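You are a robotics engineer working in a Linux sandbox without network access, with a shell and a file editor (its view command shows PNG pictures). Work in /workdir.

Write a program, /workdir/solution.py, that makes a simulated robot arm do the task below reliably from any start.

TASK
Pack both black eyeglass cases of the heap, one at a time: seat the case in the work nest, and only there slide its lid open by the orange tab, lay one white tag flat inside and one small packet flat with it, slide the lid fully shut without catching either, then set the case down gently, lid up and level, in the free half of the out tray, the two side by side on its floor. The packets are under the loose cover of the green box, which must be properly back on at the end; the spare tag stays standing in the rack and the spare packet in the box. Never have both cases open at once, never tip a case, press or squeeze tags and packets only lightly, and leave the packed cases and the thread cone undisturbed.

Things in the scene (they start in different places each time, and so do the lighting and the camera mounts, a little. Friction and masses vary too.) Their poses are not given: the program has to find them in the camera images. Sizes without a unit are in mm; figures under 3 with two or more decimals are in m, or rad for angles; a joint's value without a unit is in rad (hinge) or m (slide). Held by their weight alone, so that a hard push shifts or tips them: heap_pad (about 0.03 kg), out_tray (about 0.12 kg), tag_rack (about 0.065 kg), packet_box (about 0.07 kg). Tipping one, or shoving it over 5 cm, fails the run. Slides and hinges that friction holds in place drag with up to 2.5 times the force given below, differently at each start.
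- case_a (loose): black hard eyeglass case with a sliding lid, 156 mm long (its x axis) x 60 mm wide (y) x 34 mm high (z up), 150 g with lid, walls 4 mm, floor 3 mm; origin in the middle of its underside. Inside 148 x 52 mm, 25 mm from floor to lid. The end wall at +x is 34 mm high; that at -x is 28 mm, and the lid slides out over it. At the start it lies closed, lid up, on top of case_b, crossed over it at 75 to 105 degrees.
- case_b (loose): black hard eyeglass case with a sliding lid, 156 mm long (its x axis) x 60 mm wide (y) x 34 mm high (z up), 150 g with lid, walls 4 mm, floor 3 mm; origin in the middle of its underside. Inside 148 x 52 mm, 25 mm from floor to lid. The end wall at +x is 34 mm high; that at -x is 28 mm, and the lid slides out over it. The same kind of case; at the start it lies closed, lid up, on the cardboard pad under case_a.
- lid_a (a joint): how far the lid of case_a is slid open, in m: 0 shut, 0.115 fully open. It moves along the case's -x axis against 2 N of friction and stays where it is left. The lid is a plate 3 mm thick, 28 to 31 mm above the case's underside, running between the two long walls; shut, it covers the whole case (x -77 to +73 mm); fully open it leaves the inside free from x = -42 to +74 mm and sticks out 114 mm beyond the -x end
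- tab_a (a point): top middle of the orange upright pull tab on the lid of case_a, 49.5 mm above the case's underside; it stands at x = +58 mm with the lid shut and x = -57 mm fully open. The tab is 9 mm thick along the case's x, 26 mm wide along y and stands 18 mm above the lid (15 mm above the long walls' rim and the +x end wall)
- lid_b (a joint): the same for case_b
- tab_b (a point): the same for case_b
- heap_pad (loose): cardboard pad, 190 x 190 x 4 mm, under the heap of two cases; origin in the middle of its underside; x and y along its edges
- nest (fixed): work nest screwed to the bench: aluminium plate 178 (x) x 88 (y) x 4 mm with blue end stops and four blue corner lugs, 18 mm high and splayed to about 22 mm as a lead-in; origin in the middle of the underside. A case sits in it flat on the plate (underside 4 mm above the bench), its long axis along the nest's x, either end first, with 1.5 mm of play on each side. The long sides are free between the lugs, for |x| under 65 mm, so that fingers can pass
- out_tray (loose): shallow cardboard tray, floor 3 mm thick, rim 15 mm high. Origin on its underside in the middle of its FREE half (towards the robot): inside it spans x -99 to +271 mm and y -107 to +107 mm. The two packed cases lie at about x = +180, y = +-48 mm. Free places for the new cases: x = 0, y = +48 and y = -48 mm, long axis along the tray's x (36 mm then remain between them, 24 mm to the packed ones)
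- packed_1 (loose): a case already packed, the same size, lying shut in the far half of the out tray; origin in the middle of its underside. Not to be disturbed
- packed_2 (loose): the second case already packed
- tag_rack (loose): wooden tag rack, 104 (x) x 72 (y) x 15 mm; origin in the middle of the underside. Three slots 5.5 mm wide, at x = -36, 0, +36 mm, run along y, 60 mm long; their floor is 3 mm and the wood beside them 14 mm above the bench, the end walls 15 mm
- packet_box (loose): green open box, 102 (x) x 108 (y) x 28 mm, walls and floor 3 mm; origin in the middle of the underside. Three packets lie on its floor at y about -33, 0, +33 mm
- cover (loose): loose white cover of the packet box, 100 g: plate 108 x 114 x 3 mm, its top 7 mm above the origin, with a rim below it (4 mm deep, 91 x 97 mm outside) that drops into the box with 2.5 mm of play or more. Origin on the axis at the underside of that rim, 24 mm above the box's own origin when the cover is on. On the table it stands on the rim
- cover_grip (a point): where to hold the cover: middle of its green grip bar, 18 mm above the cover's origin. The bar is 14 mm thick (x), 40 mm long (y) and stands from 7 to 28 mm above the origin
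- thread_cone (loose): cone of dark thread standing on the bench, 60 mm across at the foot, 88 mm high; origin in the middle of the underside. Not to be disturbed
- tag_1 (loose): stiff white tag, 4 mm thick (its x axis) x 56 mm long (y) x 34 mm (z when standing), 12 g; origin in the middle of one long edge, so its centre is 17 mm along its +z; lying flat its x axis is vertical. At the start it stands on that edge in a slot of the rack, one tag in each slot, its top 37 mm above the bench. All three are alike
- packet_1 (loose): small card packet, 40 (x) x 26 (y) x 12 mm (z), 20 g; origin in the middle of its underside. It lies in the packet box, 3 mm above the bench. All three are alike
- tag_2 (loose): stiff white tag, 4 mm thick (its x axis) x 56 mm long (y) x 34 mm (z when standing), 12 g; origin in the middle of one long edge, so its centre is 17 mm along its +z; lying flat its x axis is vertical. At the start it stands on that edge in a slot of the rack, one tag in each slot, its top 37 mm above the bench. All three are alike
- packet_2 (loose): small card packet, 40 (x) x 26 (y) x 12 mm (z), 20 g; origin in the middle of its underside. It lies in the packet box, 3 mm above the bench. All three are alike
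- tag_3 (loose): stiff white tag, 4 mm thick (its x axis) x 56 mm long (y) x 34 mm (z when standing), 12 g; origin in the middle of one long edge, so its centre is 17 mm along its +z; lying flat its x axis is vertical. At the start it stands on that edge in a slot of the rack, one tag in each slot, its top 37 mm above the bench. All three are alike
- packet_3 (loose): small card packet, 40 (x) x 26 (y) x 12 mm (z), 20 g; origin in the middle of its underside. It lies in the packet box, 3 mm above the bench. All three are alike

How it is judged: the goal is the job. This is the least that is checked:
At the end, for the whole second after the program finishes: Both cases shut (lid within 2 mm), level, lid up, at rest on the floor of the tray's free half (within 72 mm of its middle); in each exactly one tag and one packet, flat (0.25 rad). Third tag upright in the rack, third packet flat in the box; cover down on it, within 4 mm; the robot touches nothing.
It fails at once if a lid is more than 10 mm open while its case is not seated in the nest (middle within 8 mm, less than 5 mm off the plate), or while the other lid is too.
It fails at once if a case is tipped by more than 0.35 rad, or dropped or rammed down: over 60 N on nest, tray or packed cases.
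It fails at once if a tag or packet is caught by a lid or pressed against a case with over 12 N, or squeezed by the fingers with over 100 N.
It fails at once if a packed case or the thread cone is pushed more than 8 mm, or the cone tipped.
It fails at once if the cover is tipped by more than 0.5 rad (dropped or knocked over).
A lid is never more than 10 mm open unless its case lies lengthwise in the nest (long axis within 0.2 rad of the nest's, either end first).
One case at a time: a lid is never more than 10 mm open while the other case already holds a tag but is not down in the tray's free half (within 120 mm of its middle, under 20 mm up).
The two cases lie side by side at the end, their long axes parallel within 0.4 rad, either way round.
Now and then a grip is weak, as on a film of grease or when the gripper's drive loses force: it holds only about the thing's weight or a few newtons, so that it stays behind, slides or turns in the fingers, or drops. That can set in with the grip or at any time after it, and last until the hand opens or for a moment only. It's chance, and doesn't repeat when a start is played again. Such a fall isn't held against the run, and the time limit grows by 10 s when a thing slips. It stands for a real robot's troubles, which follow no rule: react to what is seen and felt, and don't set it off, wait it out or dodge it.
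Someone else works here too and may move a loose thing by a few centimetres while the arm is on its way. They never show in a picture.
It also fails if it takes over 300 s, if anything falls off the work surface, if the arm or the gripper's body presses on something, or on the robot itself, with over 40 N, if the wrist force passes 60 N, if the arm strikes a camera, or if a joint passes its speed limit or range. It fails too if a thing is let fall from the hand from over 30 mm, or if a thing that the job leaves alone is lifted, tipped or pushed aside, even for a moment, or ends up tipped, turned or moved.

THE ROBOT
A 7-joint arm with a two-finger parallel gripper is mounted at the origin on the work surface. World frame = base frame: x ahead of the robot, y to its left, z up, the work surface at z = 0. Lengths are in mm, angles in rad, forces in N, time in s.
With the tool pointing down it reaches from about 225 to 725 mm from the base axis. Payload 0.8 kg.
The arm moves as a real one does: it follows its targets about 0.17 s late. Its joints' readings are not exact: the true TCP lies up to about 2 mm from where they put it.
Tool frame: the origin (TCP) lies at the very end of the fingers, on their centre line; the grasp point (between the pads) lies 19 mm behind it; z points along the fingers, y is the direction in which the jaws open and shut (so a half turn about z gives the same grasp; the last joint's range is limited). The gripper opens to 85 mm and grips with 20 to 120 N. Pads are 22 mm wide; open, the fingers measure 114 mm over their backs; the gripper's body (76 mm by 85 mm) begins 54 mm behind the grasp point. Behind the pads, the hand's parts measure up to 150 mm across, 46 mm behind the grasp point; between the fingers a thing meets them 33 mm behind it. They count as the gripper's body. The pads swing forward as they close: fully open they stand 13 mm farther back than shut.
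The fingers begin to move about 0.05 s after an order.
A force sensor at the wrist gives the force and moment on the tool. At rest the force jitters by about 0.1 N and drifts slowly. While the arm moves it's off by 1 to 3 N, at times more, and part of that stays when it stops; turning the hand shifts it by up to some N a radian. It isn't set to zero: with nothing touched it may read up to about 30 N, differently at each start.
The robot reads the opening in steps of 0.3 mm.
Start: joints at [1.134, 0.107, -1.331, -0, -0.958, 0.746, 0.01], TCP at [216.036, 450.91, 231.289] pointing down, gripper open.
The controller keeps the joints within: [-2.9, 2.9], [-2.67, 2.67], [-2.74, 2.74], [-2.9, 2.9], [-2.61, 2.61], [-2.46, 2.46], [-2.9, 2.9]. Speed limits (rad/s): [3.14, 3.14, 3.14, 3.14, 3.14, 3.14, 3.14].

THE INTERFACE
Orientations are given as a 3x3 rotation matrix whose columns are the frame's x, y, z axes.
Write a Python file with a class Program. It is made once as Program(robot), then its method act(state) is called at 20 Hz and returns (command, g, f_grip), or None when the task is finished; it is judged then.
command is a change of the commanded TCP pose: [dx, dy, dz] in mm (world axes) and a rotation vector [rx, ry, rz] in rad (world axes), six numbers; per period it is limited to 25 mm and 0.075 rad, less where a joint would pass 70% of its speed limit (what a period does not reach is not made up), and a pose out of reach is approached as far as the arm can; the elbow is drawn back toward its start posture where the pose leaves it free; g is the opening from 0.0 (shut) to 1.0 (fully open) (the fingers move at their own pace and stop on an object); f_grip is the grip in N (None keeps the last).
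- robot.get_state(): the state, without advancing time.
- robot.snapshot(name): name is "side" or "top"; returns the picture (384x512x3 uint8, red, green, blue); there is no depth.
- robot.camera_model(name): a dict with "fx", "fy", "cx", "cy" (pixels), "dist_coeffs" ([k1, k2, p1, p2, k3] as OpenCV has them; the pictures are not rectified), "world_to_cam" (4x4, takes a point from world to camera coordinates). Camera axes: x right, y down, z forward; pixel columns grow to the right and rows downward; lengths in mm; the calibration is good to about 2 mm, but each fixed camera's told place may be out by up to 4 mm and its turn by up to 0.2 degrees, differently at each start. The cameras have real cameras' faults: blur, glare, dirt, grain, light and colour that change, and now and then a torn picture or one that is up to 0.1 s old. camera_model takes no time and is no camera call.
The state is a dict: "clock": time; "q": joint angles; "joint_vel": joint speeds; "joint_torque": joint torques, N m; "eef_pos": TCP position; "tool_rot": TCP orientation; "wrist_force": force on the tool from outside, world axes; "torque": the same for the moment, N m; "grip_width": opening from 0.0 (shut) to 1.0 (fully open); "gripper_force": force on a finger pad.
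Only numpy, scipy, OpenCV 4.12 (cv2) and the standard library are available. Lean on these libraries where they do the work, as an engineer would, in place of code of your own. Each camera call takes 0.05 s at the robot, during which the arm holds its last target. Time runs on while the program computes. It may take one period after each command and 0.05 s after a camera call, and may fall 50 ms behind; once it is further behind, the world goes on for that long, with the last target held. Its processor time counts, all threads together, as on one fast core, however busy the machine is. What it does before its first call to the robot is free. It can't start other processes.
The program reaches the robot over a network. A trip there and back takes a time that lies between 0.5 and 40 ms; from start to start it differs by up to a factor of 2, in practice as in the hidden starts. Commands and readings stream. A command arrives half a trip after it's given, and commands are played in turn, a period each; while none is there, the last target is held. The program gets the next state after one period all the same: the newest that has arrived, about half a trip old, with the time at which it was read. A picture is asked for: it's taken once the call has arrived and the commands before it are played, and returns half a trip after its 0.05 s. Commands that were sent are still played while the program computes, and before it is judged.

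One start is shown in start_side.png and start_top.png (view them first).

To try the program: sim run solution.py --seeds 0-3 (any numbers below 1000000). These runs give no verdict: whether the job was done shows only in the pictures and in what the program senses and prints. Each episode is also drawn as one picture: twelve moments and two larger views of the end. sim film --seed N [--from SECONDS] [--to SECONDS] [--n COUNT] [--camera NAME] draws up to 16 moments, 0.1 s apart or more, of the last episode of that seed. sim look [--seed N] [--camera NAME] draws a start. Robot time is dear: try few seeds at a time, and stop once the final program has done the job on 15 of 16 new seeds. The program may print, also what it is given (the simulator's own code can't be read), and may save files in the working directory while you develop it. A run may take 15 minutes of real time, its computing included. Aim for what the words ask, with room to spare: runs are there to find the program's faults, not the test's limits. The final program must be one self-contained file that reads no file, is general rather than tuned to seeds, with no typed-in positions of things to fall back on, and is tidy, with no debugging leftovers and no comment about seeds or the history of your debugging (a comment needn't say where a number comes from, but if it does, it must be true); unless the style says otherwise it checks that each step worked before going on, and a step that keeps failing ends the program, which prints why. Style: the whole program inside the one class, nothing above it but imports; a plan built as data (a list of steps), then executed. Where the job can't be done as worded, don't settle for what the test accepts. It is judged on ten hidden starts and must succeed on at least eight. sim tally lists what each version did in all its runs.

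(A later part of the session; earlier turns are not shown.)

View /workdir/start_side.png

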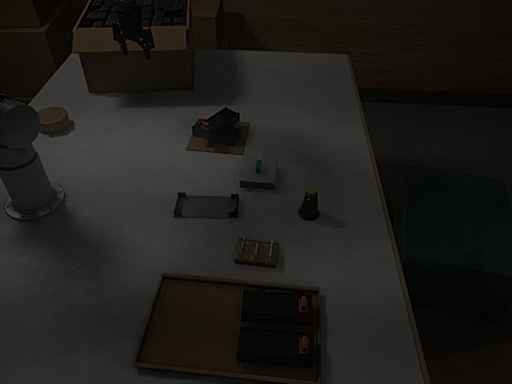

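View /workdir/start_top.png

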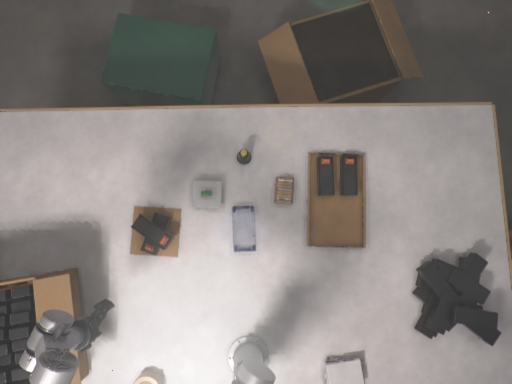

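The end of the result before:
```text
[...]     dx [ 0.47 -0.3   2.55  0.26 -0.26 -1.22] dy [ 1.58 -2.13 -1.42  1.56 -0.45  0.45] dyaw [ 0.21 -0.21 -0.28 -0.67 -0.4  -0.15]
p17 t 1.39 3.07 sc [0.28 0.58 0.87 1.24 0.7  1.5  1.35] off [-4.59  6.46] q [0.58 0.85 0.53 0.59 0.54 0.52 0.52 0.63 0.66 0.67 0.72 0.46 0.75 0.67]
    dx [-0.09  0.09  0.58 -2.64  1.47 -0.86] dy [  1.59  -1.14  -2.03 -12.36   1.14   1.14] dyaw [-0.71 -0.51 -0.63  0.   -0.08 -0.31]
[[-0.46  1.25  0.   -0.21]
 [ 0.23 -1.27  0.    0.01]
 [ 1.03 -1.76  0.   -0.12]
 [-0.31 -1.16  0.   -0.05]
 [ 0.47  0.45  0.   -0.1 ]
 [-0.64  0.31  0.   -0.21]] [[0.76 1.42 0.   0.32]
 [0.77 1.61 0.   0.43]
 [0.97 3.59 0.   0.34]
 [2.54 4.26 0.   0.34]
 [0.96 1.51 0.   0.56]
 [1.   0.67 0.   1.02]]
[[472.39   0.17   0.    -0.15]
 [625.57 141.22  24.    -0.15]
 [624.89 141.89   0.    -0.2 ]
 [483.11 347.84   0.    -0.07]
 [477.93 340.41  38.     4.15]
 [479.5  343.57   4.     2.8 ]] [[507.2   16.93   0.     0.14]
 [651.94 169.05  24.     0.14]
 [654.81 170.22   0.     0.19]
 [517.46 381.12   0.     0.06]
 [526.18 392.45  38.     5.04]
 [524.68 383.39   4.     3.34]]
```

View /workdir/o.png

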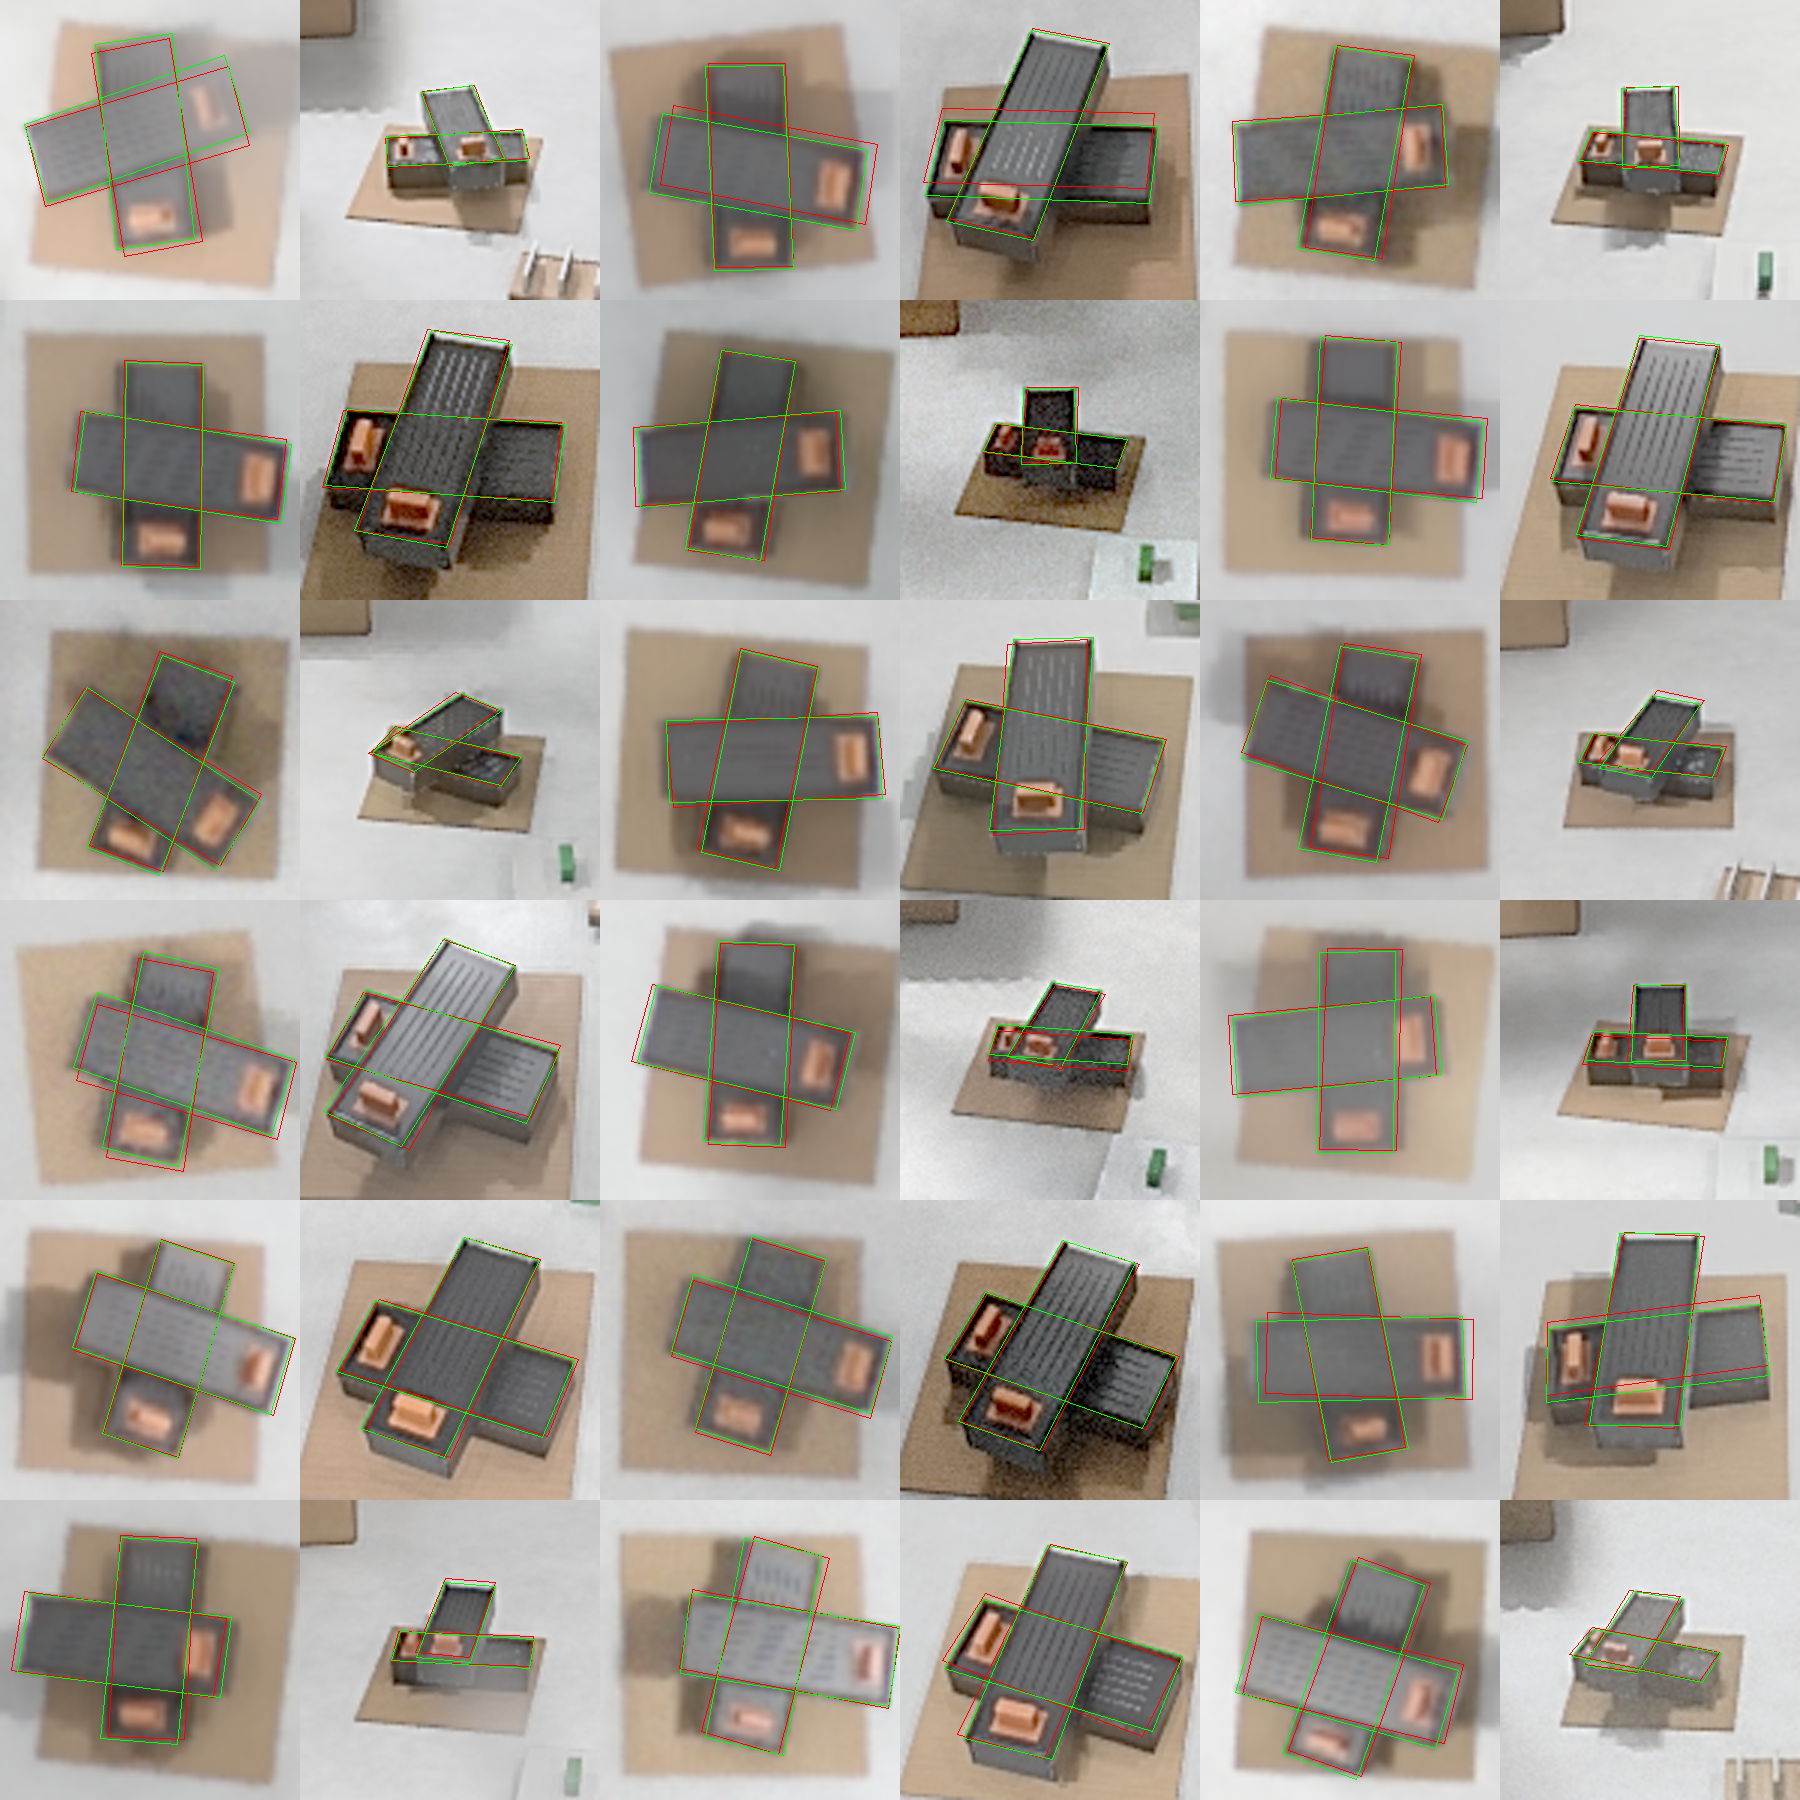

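```bash
cd /workdir; cat > exp.py <<'E'
import numpy as np, pickle
from scipy.spatial.transform import Rotation as Ro
class Program:
    def __init__(s, robot):
        s.r=robot; s.gen=s.run(); s.log=[]; s.g=1.; s.tag=''
    def act(s, st):
        s.st=st
        c=next(s.gen,None)
        if c is None:
            pickle.dump(s.log,open('/workdir/exp.pk','wb')); return None
        s.p=s.p+c[:3]; s.R=Ro.from_rotvec(c[3:]).as_matrix()@s.R
        s.log.append((s.tag,st,s.p.copy(),s.R.copy(),s.g))
        return c,s.g,20.
    def down(s,yaw,tilt=0): return Ro.from_euler('z',yaw).as_matrix()@Ro.from_euler('y',tilt).as_matrix()@np.diag([1.,-1,-1])
    def wait(s,n):
        for _ in range(n): yield np.zeros(6)
    def move(s,p,R,tag,v=350):
        s.tag=tag
        d=np.r_[np.array(p)-s.p,Ro.from_matrix(R@s.R.T).as_rotvec()]
        n=int(max(np.linalg.norm(d[:3])/v,np.linalg.norm(d[3:])/1.4)*1.5*20)+4
        t=np.linspace(0,1,n+1);u=np.diff(3*t*t-2*t**3)
        for k in u: yield d*k
        yield from s.wait(16)
        print(tag,(s.st['eef_pos']-s.p).round(2),Ro.from_matrix(s.st['tool_rot']@s.R.T).as_rotvec().round(4),s.st['q'].round(2),s.st['wrist_force'].round(1))
    def run(s):
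        s.p=np.array([216.036,450.91,231.289]);s.R=s.down(1.124)
        s.tag='start';yield from s.wait(20)
        print(s.st['eef_pos'],s.st['tool_rot'])
        s.g=0.
        yield from s.move([330,0,100],s.down(0),'a')
        yield from s.move([330,0,8],s.down(0),'b')
        s.tag='touch';f0=s.st['wrist_force'][2]
        for _ in range(60):
            if s.st['wrist_force'][2]-f0>6:break
            yield np.array([0,0,-.4,0,0,0])
        yield from s.wait(15)
        yield from s.move([330,0,120],s.down(0),'c')
        s.g=.5
        yield from s.move([660,-160,120],s.down(0),'far')
        s.g=.8
        yield from s.move([660,-160,100],s.down(0,-.7),'fartilt')
        s.g=1.
        yield from s.move([510,0,100],Ro.from_euler('x',-.35).as_matrix()@s.down(1.57),'sidetilt')
        yield from s.move([500,-370,120],s.down(0),'heap')
        yield from s.move([500,-370,120],s.down(-2.),'heap2')
        yield from s.move([500,-370,120],s.down(-3.14),'heap3')
E
sim run exp.py --seeds 0 --film; cat > e1.py <<'E'
import pickle,numpy as np
np.set_printoptions(precision=2,suppress=True,linewidth=170)
L=pickle.load(open('exp.pk','rb'))
for t,st,p,R,g in L:
    if t in('start','touch','far'): print(t,'%.2f'%st['clock'],p,st['eef_pos'],st['wrist_force'],'%.2f %.3f %.1f'%(g,st['grip_width'],st['gripper_force']))
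E
python3 e1.py
```

```text
seed 0: ran (25.4 s)
  peaks (forces smoothed over 0.04 s; joint_speed as a share of its limit): {'wrist_N': 12.32, 'joint_speed': 0.47}
  printed:
    [213.0592689  445.79069715 220.79659957] [[ 0.4318041   0.90189444 -0.01147284]
     [ 0.90163965 -0.43195515 -0.02146349]
     [-0.02431356 -0.00107635 -0.9997038 ]]
    a [-0.09  0.07 -0.1 ] [0.     0.0002 0.0002] [ 0.02 -0.36 -2.03  0.   -1.07  0.4   0.02] [  4.9   9.  -16.1]
    b [ 0.17 -0.05  0.13] [-0.     -0.0005 -0.0001] [ 0.02 -0.23 -2.16 -0.   -0.94  0.27  0.02] [  4.8   9.2 -16. ]
    c [-0.09 -0.02 -0.13] [ 0.      0.0003 -0.0001] [ 0.02 -0.38 -2.    0.   -1.09  0.43  0.02] [  4.9   9.  -16. ]
    far [-0.13  0.06 -0.15] [0.0001 0.0004 0.    ] [-0.23  0.71 -0.86  0.   -0.68  0.89 -0.23] [  4.6   9.1 -16.2]
    fartilt [ 0.16 -0.02  0.47] [-0.0005 -0.0005  0.0003] [-0.38  0.16 -1.79  0.46 -0.53  0.04 -0.69] [  5.5   8.9 -15.4]
    sidetilt [-0.02 -0.06  0.01] [ 0.      0.0001 -0.0002] [ 0.27  0.27 -1.51 -0.34 -0.87  0.6  -1.24] [  5.    9.5 -15.9]
    heap [0.03 0.12 0.02] [0.     0.0001 0.0002] [-0.63  0.53 -1.1  -0.   -0.77  0.75 -0.63] [  5.    8.9 -16.3]
    heap2 [ 0.01 -0.02 -0.26] [ 0.0002  0.0003 -0.    ] [-0.63  0.53 -1.1   0.   -0.76  0.75  1.37] [  4.4   8.7 -15.7]
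    heap3 [-0.05  0.02 -0.04] [ 0.0001  0.0001 -0.    ] [-0.63  0.52 -1.1  -0.   -0.76  0.76  2.51] [  4.    8.5 -15.9]
seed 0 drawn, picture: /workdir/pics/film_19_0.png
1 run
start 0.00 [216.04 450.91 231.29] [213.2  445.95 221.11] [  4.87   9.31 -15.59] 1.00 1.001 0.0
start 0.05 [216.04 450.91 231.29] [213.23 446.25 221.58] [  4.93   9.41 -15.19] 1.00 1.001 0.0
start 0.10 [216.04 450.91 231.29] [213.05 445.83 220.86] [  4.66   9.09 -15.7 ] 1.00 1.001 0.0
start 0.15 [216.04 450.91 231.29] [212.98 445.54 220.38] [  4.73   9.19 -16.49] 1.00 1.001 0.0
start 0.20 [216.04 450.91 231.29] [213.09 445.89 220.97] [  4.2    9.42 -16.1 ] 1.00 1.001 0.0
start 0.25 [216.04 450.91 231.29] [213.21 446.18 221.46] [  4.48   9.11 -15.5 ] 1.00 1.001 0.0
start 0.30 [216.04 450.91 231.29] [213.13 445.87 220.98] [  4.39   9.03 -15.85] 1.00 1.001 0.0
start 0.35 [216.04 450.91 231.29] [212.97 445.62 220.49] [  4.58   9.22 -16.18] 1.00 1.001 0.0
start 0.40 [216.04 450.91 231.29] [213.05 445.85 220.88] [  4.45   9.11 -15.66] 1.00 1.001 0.0
start 0.45 [216.04 450.91 231.29] [213.22 446.1  221.35] [  4.83   9.05 -15.34] 1.00 1.001 0.0
start 0.50 [216.04 450.91 231.29] [213.14 445.92 221.05] [  4.68   9.   -15.8 ] 1.00 1.001 0.0
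start 0.55 [216.04 450.91 231.29] [212.97 445.69 220.6 ] [  4.47   8.81 -16.42] 1.00 1.001 0.0
start 0.60 [216.04 450.91 231.29] [213.06 445.82 220.83] [  4.52   8.9  -16.06] 1.00 1.001 0.0
start 0.65 [216.04 450.91 231.29] [213.2  446.03 221.24] [  4.74   9.3  -15.45] 1.00 1.001 0.0
start 0.70 [216.04 450.91 231.29] [213.12 445.95 221.08] [  4.38   9.14 -15.7 ] 1.00 1.001 0.0
start 0.75 [216.04 450.91 231.29] [213.01 445.74 220.7 ] [  4.78   9.23 -15.76] 1.00 1.001 0.0
start 0.80 [216.04 450.91 231.29] [213.07 445.79 220.8 ] [  4.55   9.42 -15.79] 1.00 1.001 0.0
start 0.85 [216.04 450.91 231.29] [213.16 446.   221.16] [  4.86   9.23 -15.51] 1.00 1.001 0.0
start 0.90 [216.04 450.91 231.29] [213.12 445.97 221.1 ] [  4.81   9.33 -15.55] 1.00 1.001 0.0
start 0.95 [216.04 450.91 231.29] [213.05 445.77 220.77] [  4.78   8.84 -15.9 ] 1.00 1.001 0.0
touch 5.40 [330.    0.    7.6] [330.17  -0.05   8.13] [  4.84   9.15 -16.04] 0.00 0.000 0.0
touch 5.45 [330.    0.    7.2] [330.14  -0.06   8.1 ] [  4.92   8.99 -15.72] 0.00 0.000 0.0
touch 5.50 [330.    0.    6.8] [330.14  -0.05   8.04] [  4.77   8.86 -16.07] 0.00 0.000 0.0
touch 5.55 [330.    0.    6.4] [330.13  -0.06   7.87] [  5.07   8.83 -15.37] 0.00 0.000 0.0
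touch 5.60 [330.   0.   6.] [330.11  -0.06   7.57] [  4.78   8.65 -15.91] 0.00 0.000 0.0
touch 5.65 [330.    0.    5.6] [330.06  -0.06   7.22] [  4.7    9.08 -15.64] 0.00 0.000 0.0
touch 5.70 [330.    0.    5.2] [330.01  -0.06   6.84] [  4.77   9.01 -15.88] 0.00 0.000 0.0
touch 5.75 [330.    0.    4.8] [330.    -0.06   6.45] [  5.17   8.8  -15.92] 0.00 0.000 0.0
touch 5.80 [330.    0.    4.4] [329.99  -0.06   6.06] [  5.04   9.05 -15.97] 0.00 0.000 0.0
touch 5.85 [330.   0.   4.] [329.99  -0.06   5.67] [  5.12   8.97 -15.92] 0.00 0.000 0.0
touch 5.90 [330.    0.    3.6] [329.99  -0.06   5.27] [  5.11   8.87 -15.69] 0.00 0.000 0.0
touch 5.95 [330.    0.    3.2] [329.99  -0.06   4.88] [  5.41   8.87 -15.82] 0.00 0.000 0.0
touch 6.00 [330.    0.    2.8] [330.    -0.06   4.48] [  5.55   9.11 -15.61] 0.00 0.000 0.0
touch 6.05 [330.    0.    2.4] [330.    -0.06   4.09] [  5.03   8.92 -15.72] 0.00 0.000 0.0
touch 6.10 [330.   0.   2.] [330.    -0.06   3.69] [  5.18   9.46 -15.75] 0.00 0.000 0.0
touch 6.15 [330.    0.    1.6] [330.01  -0.06   3.29] [  5.32   9.04 -16.02] 0.00 0.000 0.0
touch 6.20 [330.    0.    1.2] [330.01  -0.06   2.89] [  5.24   9.15 -15.76] 0.00 0.000 0.0
touch 6.25 [330.    0.    0.8] [330.01  -0.06   2.5 ] [  5.04   9.06 -15.87] 0.00 0.000 0.0
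touch 6.30 [330.    0.    0.4] [330.01  -0.06   2.1 ] [  5.     8.97 -15.92] 0.00 0.000 0.0
touch 6.35 [330.   0.  -0.] [330.01  -0.06   1.7 ] [  5.22   9.22 -15.65] 0.00 0.000 0.0
touch 6.40 [330.    0.   -0.4] [330.01  -0.06   1.3 ] [  5.14   8.94 -15.98] 0.00 0.000 0.0
touch 6.45 [330.    0.   -0.8] [330.01  -0.06   0.9 ] [  5.1    9.18 -15.87] 0.00 0.000 0.0
touch 6.50 [330.    0.   -1.2] [330.01  -0.06   0.5 ] [  5.15   9.24 -15.74] 0.00 0.000 0.0
touch 6.55 [330.    0.   -1.6] [330.01  -0.06   0.12] [  4.94   8.78 -10.53] 0.00 0.000 3.3
touch 6.60 [330.   0.  -2.] [330.3   -0.12   0.13] [  4.85   8.74 -10.74] 0.00 0.000 2.7
touch 6.65 [330.   0.  -2.] [330.35  -0.12   0.11] [ 4.03  8.91 -9.22] 0.00 0.000 3.6
touch 6.70 [330.   0.  -2.] [330.35  -0.12   0.11] [ 3.6   9.16 -7.98] 0.00 0.000 3.8
touch 6.75 [330.   0.  -2.] [330.36  -0.12   0.11] [ 3.35  9.32 -6.2 ] 0.00 0.000 4.5
touch 6.80 [330.   0.  -2.] [330.36  -0.13   0.1 ] [ 2.86  9.28 -5.21] 0.00 0.000 5.1
touch 6.85 [330.   0.  -2.] [330.36  -0.13   0.1 ] [ 2.91  9.11 -4.68] 0.00 0.000 5.4
touch 6.90 [330.   0.  -2.] [330.36  -0.13   0.1 ] [ 2.35  8.94 -4.1 ] 0.00 0.000 5.7
touch 6.95 [330.   0.  -2.] [330.36  -0.13   0.1 ] [ 2.45  9.32 -3.9 ] 0.00 0.000 5.8
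touch 7.00 [330.   0.  -2.] [330.36  -0.13   0.1 ] [ 2.47  9.56 -3.88] 0.00 0.000 5.9
touch 7.05 [330.   0.  -2.] [330.36  -0.13   0.1 ] [ 2.57  9.05 -3.7 ] 0.00 0.000 6.0
touch 7.10 [330.   0.  -2.] [330.36  -0.13   0.1 ] [ 2.45  9.42 -3.77] 0.00 0.000 6.0
touch 7.15 [330.   0.  -2.] [330.36  -0.13   0.1 ] [ 2.28  9.13 -3.94] 0.00 0.000 6.1
touch 7.20 [330.   0.  -2.] [330.36  -0.13   0.1 ] [ 2.46  9.36 -3.84] 0.00 0.000 6.1
touch 7.25 [330.   0.  -2.] [330.36  -0.13   0.1 ] [ 2.28  9.13 -3.8 ] 0.00 0.000 6.1
touch 7.30 [330.   0.  -2.] [330.36  -0.13   0.1 ] [ 2.46  9.28 -3.67] 0.00 0.000 6.1
touch 7.35 [330.   0.  -2.] [330.36  -0.13   0.1 ] [ 2.57  9.57 -3.42] 0.00 0.000 6.1
far 8.90 [330.79  -0.38 120.  ] [329.91  -0.02 119.87] [  4.88   8.99 -15.97] 0.50 0.000 0.0
far 8.95 [333.11  -1.51 120.  ] [329.93  -0.03 119.9 ] [  4.8    9.11 -15.75] 0.50 0.000 0.0
far 9.00 [336.86  -3.33 120.  ] [329.95  -0.02 119.98] [  4.93   8.92 -15.91] 0.50 0.071 0.0
far 9.05 [341.95  -5.79 120.  ] [330.12  -0.01 120.35] [  4.42   8.85 -16.  ] 0.50 0.155 0.0
far 9.10 [348.28  -8.86 120.  ] [331.23  -0.55 120.72] [  4.09   9.35 -15.66] 0.50 0.245 0.0
far 9.15 [355.77 -12.49 120.  ] [333.92  -1.74 120.72] [  4.83   9.22 -15.64] 0.50 0.332 0.0
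far 9.20 [364.32 -16.64 120.  ] [337.71  -3.41 120.66] [  4.66   8.88 -15.92] 0.50 0.419 0.0
far 9.25 [373.84 -21.26 120.  ] [342.63  -5.78 120.59] [  4.59   9.21 -15.5 ] 0.50 0.493 0.0
far 9.30 [384.24 -26.3  120.  ] [348.56  -8.64 120.51] [  4.64   8.95 -16.18] 0.50 0.499 0.0
far 9.35 [395.42 -31.72 120.  ] [355.44 -11.98 120.42] [  5.13   9.21 -16.09] 0.50 0.499 0.0
far 9.40 [407.3  -37.48 120.  ] [363.48 -15.87 120.36] [  4.01   8.95 -15.28] 0.50 0.499 0.0
far 9.45 [419.78 -43.53 120.  ] [372.51 -20.19 120.29] [  4.81   9.28 -15.38] 0.50 0.499 0.0
far 9.50 [432.76 -49.82 120.  ] [382.42 -24.96 120.22] [  4.23   9.32 -15.84] 0.50 0.499 0.0
far 9.55 [446.16 -56.32 120.  ] [393.13 -30.14 120.11] [  4.87   9.24 -16.1 ] 0.50 0.499 0.0
far 9.60 [459.88 -62.97 120.  ] [404.55 -35.65 119.97] [  5.76   8.46 -14.77] 0.50 0.499 0.0
far 9.65 [473.84 -69.74 120.  ] [416.61 -41.48 119.8 ] [  5.36   8.21 -15.42] 0.50 0.499 0.0
far 9.70 [487.93 -76.57 120.  ] [429.2  -47.58 119.59] [  5.07   9.27 -15.97] 0.50 0.499 0.0
far 9.75 [502.07 -83.43 120.  ] [442.25 -53.91 119.36] [  4.67   8.5  -15.82] 0.50 0.499 0.0
far 9.80 [516.16 -90.26 120.  ] [455.64 -60.42 119.08] [  5.01   9.39 -15.59] 0.50 0.499 0.0
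far 9.85 [530.12 -97.03 120.  ] [469.3  -67.06 118.76] [  4.96   9.12 -15.23] 0.50 0.499 0.0
far 9.90 [ 543.84 -103.68  120.  ] [483.12 -73.8  118.41] [  4.28   9.64 -16.18] 0.50 0.499 0.0
far 9.95 [ 557.24 -110.18  120.  ] [497.02 -80.58 118.03] [  4.75   9.41 -16.19] 0.50 0.499 0.0
far 10.00 [ 570.22 -116.47  120.  ] [510.9  -87.36 117.61] [  5.07   9.83 -16.38] 0.50 0.499 0.0
far 10.05 [ 582.7  -122.52  120.  ] [524.66 -94.1  117.16] [  5.01   9.94 -16.17] 0.50 0.499 0.0
far 10.10 [ 594.58 -128.28  120.  ] [ 538.22 -100.74  116.69] [  5.72   8.92 -15.62] 0.50 0.499 0.0
far 10.15 [ 605.76 -133.7   120.  ] [ 551.48 -107.24  116.19] [  5.31   9.82 -16.43] 0.50 0.499 0.0
far 10.20 [ 616.16 -138.74  120.  ] [ 564.34 -113.56  115.67] [  4.8    9.41 -16.4 ] 0.50 0.499 0.0
far 10.25 [ 625.68 -143.36  120.  ] [ 576.72 -119.65  115.15] [  4.13   9.21 -15.6 ] 0.50 0.499 0.0
far 10.30 [ 634.23 -147.51  120.  ] [ 588.51 -125.45  114.62] [  5.46   8.52 -15.36] 0.50 0.499 0.0
far 10.35 [ 641.72 -151.14  120.  ] [ 599.63 -130.94  114.08] [  5.31   8.07 -16.32] 0.50 0.499 0.0
far 10.40 [ 648.05 -154.21  120.  ] [ 609.98 -136.06  113.54] [  5.08   9.34 -15.59] 0.50 0.499 0.0
far 10.45 [ 653.14 -156.67  120.  ] [ 619.47 -140.76  113.02] [  5.21   9.53 -16.29] 0.50 0.499 0.0
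far 10.50 [ 656.89 -158.49  120.  ] [ 628.01 -145.    112.5 ] [  5.57   8.65 -15.18] 0.50 0.499 0.0
far 10.55 [ 659.21 -159.62  120.  ] [ 635.5  -148.73  112.02] [  5.85   8.81 -15.46] 0.50 0.499 0.0
far 10.60 [ 660. -160.  120.] [ 641.86 -151.92  111.56] [  6.07   8.56 -15.49] 0.50 0.499 0.0
far 10.65 [ 660. -160.  120.] [ 647.02 -154.51  111.15] [  5.98   8.43 -15.39] 0.50 0.499 0.0
far 10.70 [ 660. -160.  120.] [ 650.86 -156.47  110.81] [  6.19   8.66 -15.39] 0.50 0.499 0.0
far 10.75 [ 660. -160.  120.] [ 653.37 -157.75  110.6 ] [  5.12   8.64 -15.71] 0.50 0.499 0.0
far 10.80 [ 660. -160.  120.] [ 654.73 -158.41  110.93] [  4.87   8.7  -16.3 ] 0.50 0.499 0.0
far 10.85 [ 660. -160.  120.] [ 655.88 -158.77  112.32] [  4.73   8.89 -16.39] 0.50 0.499 0.0
far 10.90 [ 660. -160.  120.] [ 657.35 -159.09  114.53] [  5.45   9.   -15.79] 0.50 0.499 0.0
far 10.95 [ 660. -160.  120.] [ 658.78 -159.41  116.5 ] [  5.57   8.86 -15.5 ] 0.50 0.499 0.0
far 11.00 [ 660. -160.  120.] [ 659.36 -159.55  117.23] [  5.79   9.04 -16.05] 0.50 0.499 0.0
far 11.05 [ 660. -160.  120.] [ 658.93 -159.48  117.18] [  5.28   9.1  -16.08] 0.50 0.499 0.0
far 11.10 [ 660. -160.  120.] [ 658.77 -159.43  117.24] [  5.03   8.65 -16.31] 0.50 0.499 0.0
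far 11.15 [ 660. -160.  120.] [ 659.01 -159.46  117.78] [  4.84   9.09 -16.52] 0.50 0.499 0.0
far 11.20 [ 660. -160.  120.] [ 659.41 -159.62  118.56] [  4.98   9.19 -16.19] 0.50 0.499 0.0
far 11.25 [ 660. -160.  120.] [ 659.72 -159.81  119.22] [  5.01   8.9  -15.99] 0.50 0.499 0.0
far 11.30 [ 660. -160.  120.] [ 659.86 -159.92  119.64] [  4.85   8.83 -15.88] 0.50 0.499 0.0
far 11.35 [ 660. -160.  120.] [ 659.89 -159.95  119.8 ] [  4.79   8.99 -16.12] 0.50 0.499 0.0
far 11.40 [ 660. -160.  120.] [ 659.86 -159.93  119.83] [  4.66   8.89 -15.83] 0.50 0.499 0.0
```

```bash
cd /workdir; cat > e1.py <<'E'
import pickle,numpy as np
np.set_printoptions(precision=2,suppress=True,linewidth=170)
L=pickle.load(open('exp.pk','rb'))
P=np.array([l[2] for l in L])
for i,(t,st,p,R,g) in enumerate(L):
    if t in('a','b','c','heap','sidetilt') and i%2==0: print(t,'%.2f'%st['clock'],p,st['eef_pos']-(P[i-4]*.75+P[i-5]*.25),st['wrist_force'])
E
python3 e1.py
```

View /workdir/pics/film_19_0.png

```text
a 1.00 [216.2  450.25 231.1 ] [ -2.98  -5.12 -10.49] [  4.97   9.26 -16.19]
a 1.10 [217.49 445.17 229.62] [ -2.89  -4.93 -10.17] [  4.92   9.37 -15.75]
a 1.20 [219.94 435.45 226.79] [-2.57 -4.74 -9.21] [  4.94  10.07 -16.67]
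a 1.30 [223.45 421.57 222.75] [-0.92 -2.58 -4.65] [  4.2    9.79 -15.29]
a 1.40 [227.89 404.02 217.63] [-0.6  -2.33 -2.62] [  4.67  10.8  -16.16]
a 1.50 [233.14 383.25 211.59] [-0.34 -2.08 -1.66] [  4.69  10.49 -15.76]
a 1.60 [239.07 359.76 204.75] [-0.23 -1.81 -1.17] [  4.69  10.62 -15.86]
a 1.70 [245.58 334.01 197.25] [-0.1  -1.47 -0.68] [  4.62   9.61 -15.89]
a 1.80 [252.54 306.48 189.23] [ 0.07 -1.13 -0.19] [  4.34   9.89 -16.  ]
a 1.90 [259.83 277.64 180.84] [ 0.22 -0.81  0.24] [  5.24   9.46 -15.75]
a 2.00 [267.33 247.97 172.2 ] [ 0.39 -0.48  0.61] [  4.76   9.31 -15.62]
a 2.10 [274.92 217.94 163.46] [ 0.55 -0.16  0.91] [  4.56   9.48 -15.23]
a 2.20 [282.48 188.03 154.75] [0.81 0.06 1.14] [  3.81   9.2  -15.78]
a 2.30 [289.88 158.72 146.21] [0.91 0.41 1.29] [  4.8   10.21 -15.29]
a 2.40 [297.02 130.48 137.99] [0.97 0.76 1.38] [  5.01   9.32 -16.48]
a 2.50 [303.77 103.77 130.22] [0.98 1.09 1.42] [  4.6    9.08 -16.02]
a 2.60 [310.01  79.09 123.03] [0.93 1.41 1.43] [  4.69   8.48 -16.03]
a 2.70 [315.62  56.9  116.57] [0.35 1.5  1.39] [  5.15   9.71 -16.67]
a 2.80 [320.48  37.69 110.97] [-0.46  1.61  1.25] [  5.86   8.88 -16.97]
a 2.90 [324.46  21.91 106.38] [-0.17  1.96  2.07] [  5.81   8.4  -15.51]
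a 3.00 [327.46  10.05 102.93] [-0.57  2.09  2.04] [  4.72   7.56 -15.77]
a 3.10 [329.34   2.59 100.75] [-0.79  2.17  2.04] [  5.64   9.48 -15.68]
a 3.20 [330.   0. 100.] [-1.07  2.11  2.01] [  4.86   8.27 -15.96]
a 3.30 [330.   0. 100.] [-1.13  2.22  1.85] [  5.22   8.48 -16.1 ]
a 3.40 [330.   0. 100.] [-1.39  1.97  0.89] [  4.8    8.7  -15.82]
a 3.50 [330.   0. 100.] [-1.1   1.    0.04] [  5.03   9.33 -15.82]
a 3.60 [330.   0. 100.] [-1.15  0.66 -0.51] [  4.59   9.26 -16.04]
a 3.70 [330.   0. 100.] [-1.05  0.52 -0.65] [  4.7    9.21 -16.01]
a 3.80 [330.   0. 100.] [-0.46  0.24 -0.32] [  4.99   9.01 -16.  ]
a 3.90 [330.   0. 100.] [-0.28  0.16 -0.21] [  4.97   8.77 -16.1 ]
a 4.00 [330.   0. 100.] [-0.14  0.09 -0.13] [  4.6    9.26 -16.08]
b 4.10 [330.     0.    91.98] [-0.05  0.05 -0.08] [  4.78   8.95 -15.88]
b 4.20 [330.     0.    72.35] [ 1.33  0.03 -0.56] [  4.7    9.05 -14.82]
b 4.30 [330.     0.    47.74] [ 3.88  0.05 -1.87] [  5.82   8.88 -14.44]
b 4.40 [330.    0.   24.8] [ 1.64  0.05 -2.63] [  4.23   9.31 -15.32]
b 4.50 [330.     0.    10.14] [ 0.64  0.03 -1.26] [  5.28   8.94 -16.26]
b 4.60 [330.   0.   8.] [-0.53  0.02  0.95] [  5.55   9.38 -16.56]
b 4.70 [330.   0.   8.] [-1.93 -0.06  3.19] [  4.59   8.84 -16.59]
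b 4.80 [330.   0.   8.] [-0.39 -0.05  2.45] [  5.12   9.03 -16.43]
b 4.90 [330.   0.   8.] [ 0.73 -0.04  1.41] [  5.25   9.09 -16.  ]
b 5.00 [330.   0.   8.] [ 0.64 -0.05  0.87] [  4.89   9.07 -15.87]
b 5.10 [330.   0.   8.] [ 0.59 -0.05  0.6 ] [  4.95   8.92 -16.07]
b 5.20 [330.   0.   8.] [ 0.39 -0.05  0.38] [  4.73   8.89 -16.15]
b 5.30 [330.   0.   8.] [ 0.25 -0.05  0.23] [  5.1    9.09 -16.05]
c 7.40 [330.     0.    -0.22] [ 0.36 -0.13  2.1 ] [ 2.43  9.09 -3.59]
c 7.50 [330.     0.    12.41] [ 0.36 -0.13  2.1 ] [ 2.46  8.95 -3.6 ]
c 7.60 [330.     0.    33.57] [-0.35 -0.02  1.18] [  6.57   9.29 -17.55]
c 7.70 [330.   0.  59.] [-4.31 -0.08  0.4 ] [  4.08   9.27 -17.5 ]
c 7.80 [330.     0.    84.43] [-0.09 -0.07  1.33] [  5.81   9.45 -15.89]
c 7.90 [330.     0.   105.59] [ 0.38 -0.04 -0.15] [  4.93   9.78 -15.63]
c 8.00 [330.     0.   118.22] [ 1.21 -0.02 -1.63] [  4.58   8.96 -15.47]
c 8.10 [330.  -0. 120.] [ 1.75 -0.02 -2.99] [  5.41   9.4  -14.72]
c 8.20 [330.  -0. 120.] [ 1.63 -0.04 -4.22] [  4.96   9.07 -14.81]
c 8.30 [330.  -0. 120.] [ 0.19 -0.04 -3.07] [  5.23   8.9  -15.65]
c 8.40 [330.  -0. 120.] [-0.54 -0.04 -1.81] [  4.91   8.71 -15.68]
c 8.50 [330.  -0. 120.] [-0.5  -0.03 -1.11] [  5.32   9.12 -15.78]
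c 8.60 [330.  -0. 120.] [-0.4  -0.03 -0.7 ] [  5.09   8.92 -15.73]
c 8.70 [330.  -0. 120.] [-0.25 -0.03 -0.42] [  5.17   8.98 -15.88]
c 8.80 [330.  -0. 120.] [-0.15 -0.03 -0.24] [  5.17   8.9  -15.77]
sidetilt 13.20 [ 659.06 -158.99  100.  ] [ 0.14 -0.02  0.36] [  5.3    9.09 -15.14]
sidetilt 13.30 [ 656.35 -156.1   100.  ] [0.07 0.02 0.22] [  5.13   8.78 -15.84]
sidetilt 13.40 [ 652.05 -151.52  100.  ] [-0.92 -0.63 -1.05] [  5.03   8.57 -15.19]
sidetilt 13.50 [ 646.36 -145.45  100.  ] [-2.89  0.92 -4.06] [  4.6    9.38 -16.22]
sidetilt 13.60 [ 639.44 -138.06  100.  ] [-1.63  0.67 -2.31] [  5.03   8.77 -15.9 ]
sidetilt 13.70 [ 631.47 -129.57  100.  ] [-0.51  0.56 -0.9 ] [  5.34   8.74 -15.55]
sidetilt 13.80 [ 622.65 -120.16  100.  ] [-0.73  0.99 -1.48] [  4.53   8.13 -15.05]
sidetilt 13.90 [ 613.15 -110.03  100.  ] [-0.36  1.05 -1.35] [  4.35   8.51 -15.39]
sidetilt 14.00 [603.15 -99.36 100.  ] [-0.06  1.12 -1.24] [  5.14   9.51 -14.98]
sidetilt 14.10 [592.84 -88.36 100.  ] [ 0.3   1.19 -0.3 ] [  4.49   9.51 -14.48]
sidetilt 14.20 [582.38 -77.21 100.  ] [1.14 1.09 0.55] [  4.98   9.38 -15.56]
sidetilt 14.30 [571.98 -66.11 100.  ] [1.04 1.27 0.2 ] [  4.99   9.61 -15.5 ]
sidetilt 14.40 [561.8  -55.25 100.  ] [1.31 1.33 0.17] [  5.49   8.24 -15.92]
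sidetilt 14.50 [552.02 -44.83 100.  ] [1.56 1.42 0.11] [  5.04  10.03 -15.18]
sidetilt 14.60 [542.84 -35.03 100.  ] [ 1.74  1.53 -0.03] [  4.87   9.76 -15.64]
sidetilt 14.70 [534.43 -26.05 100.  ] [ 1.95  1.65 -0.13] [  4.83   9.3  -16.03]
sidetilt 14.80 [526.96 -18.09 100.  ] [ 2.12  1.77 -0.25] [  4.54   9.23 -15.39]
sidetilt 14.90 [520.63 -11.34 100.  ] [ 2.28  1.9  -0.36] [  3.99   9.06 -16.31]
sidetilt 15.00 [515.61  -5.99 100.  ] [ 2.42  2.02 -0.45] [  4.16   9.18 -16.36]
sidetilt 15.10 [512.09  -2.23 100.  ] [ 2.54  2.13 -0.54] [  4.4   10.3  -15.44]
sidetilt 15.20 [510.24  -0.26 100.  ] [ 2.51  2.06 -0.56] [  4.57   9.29 -15.93]
sidetilt 15.30 [510.  -0. 100.] [ 1.87  1.08 -0.44] [  4.38   9.37 -16.24]
sidetilt 15.40 [510.  -0. 100.] [ 1.55  0.37 -0.36] [  4.3    9.47 -16.09]
sidetilt 15.50 [510.  -0. 100.] [ 0.99 -0.09 -0.09] [  4.51   9.03 -16.08]
sidetilt 15.60 [510.  -0. 100.] [ 0.56 -0.24  0.04] [  4.45   8.74 -15.89]
sidetilt 15.70 [510.  -0. 100.] [ 0.31 -0.3   0.06] [  4.51   9.27 -15.99]
sidetilt 15.80 [510.  -0. 100.] [ 0.19 -0.25  0.05] [  4.58   9.38 -16.22]
sidetilt 15.90 [510.  -0. 100.] [ 0.11 -0.17  0.03] [  4.72   9.3  -16.18]
sidetilt 16.00 [510.  -0. 100.] [ 0.04 -0.1   0.02] [  4.78   9.4  -16.07]
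heap 16.10 [509.98  -0.76 100.04] [-0.02 -0.06  0.01] [  4.96   9.5  -15.89]
heap 16.20 [509.82  -6.55 100.35] [-0.08 -0.06  0.02] [  4.63   9.32 -16.24]
heap 16.30 [509.53 -17.53 100.95] [-0.01 -0.6   0.01] [  4.65   9.78 -16.33]
heap 16.40 [509.11 -33.04 101.79] [-0.41 -1.87 -0.51] [  3.73   9.28 -15.94]
heap 16.50 [508.58 -52.43 102.83] [-0.69 -1.87 -1.02] [  4.56  10.19 -16.18]
heap 16.60 [507.97 -75.06 104.06] [-0.2  -2.04 -0.51] [  4.27   9.57 -15.77]
heap 16.70 [ 507.29 -100.28  105.42] [-0.25 -1.77 -0.57] [  4.03  10.49 -16.16]
heap 16.80 [ 506.56 -127.44  106.89] [-0.51 -1.55 -0.41] [  5.04  10.1  -15.92]
heap 16.90 [ 505.79 -155.9   108.43] [ 0.05 -1.32  0.67] [  5.98   9.91 -15.8 ]
heap 17.00 [ 505. -185.  110.] [-0.22 -0.99  0.58] [  4.6    9.35 -15.88]
heap 17.10 [ 504.21 -214.1   111.57] [-0.41 -0.67  0.41] [  5.62   9.67 -15.37]
heap 17.20 [ 503.44 -242.56  113.11] [-0.54 -0.39  0.3 ] [  5.3    8.6  -16.21]
heap 17.30 [ 502.71 -269.72  114.58] [-0.82 -0.11  0.06] [  3.81   9.57 -15.91]
heap 17.40 [ 502.03 -294.94  115.94] [-1.12  0.13 -0.19] [  4.2    9.24 -16.14]
heap 17.50 [ 501.42 -317.57  117.17] [-1.46  0.33 -0.48] [  4.94   9.52 -16.07]
heap 17.60 [ 500.89 -336.96  118.21] [-1.85  0.48 -0.8 ] [  5.     9.4  -17.06]
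heap 17.70 [ 500.47 -352.47  119.05] [-2.26  0.59 -1.13] [  4.15   8.93 -15.85]
heap 17.80 [ 500.18 -363.45  119.65] [-2.68  0.66 -1.45] [  5.33   8.74 -15.26]
heap 17.90 [ 500.02 -369.24  119.96] [-3.08  0.7  -1.75] [  5.17   9.31 -16.01]
heap 18.00 [ 500. -370.  120.] [-2.78  1.04 -1.8 ] [  4.65   9.07 -15.86]
heap 18.10 [ 500. -370.  120.] [-1.7   1.77 -1.23] [  4.85   8.38 -15.83]
heap 18.20 [ 500. -370.  120.] [-0.62  1.6  -0.53] [  4.92   8.8  -16.27]
heap 18.30 [ 500. -370.  120.] [ 0.03  1.27 -0.11] [  5.54   8.81 -15.86]
heap 18.40 [ 500. -370.  120.] [0.2  0.95 0.05] [  5.28   8.86 -16.  ]
heap 18.50 [ 500. -370.  120.] [0.2  0.69 0.08] [  4.97   8.59 -15.76]
heap 18.60 [ 500. -370.  120.] [0.13 0.43 0.05] [  4.79   8.91 -15.55]
heap 18.70 [ 500. -370.  120.] [0.06 0.24 0.03] [  5.27   8.85 -15.91]
```

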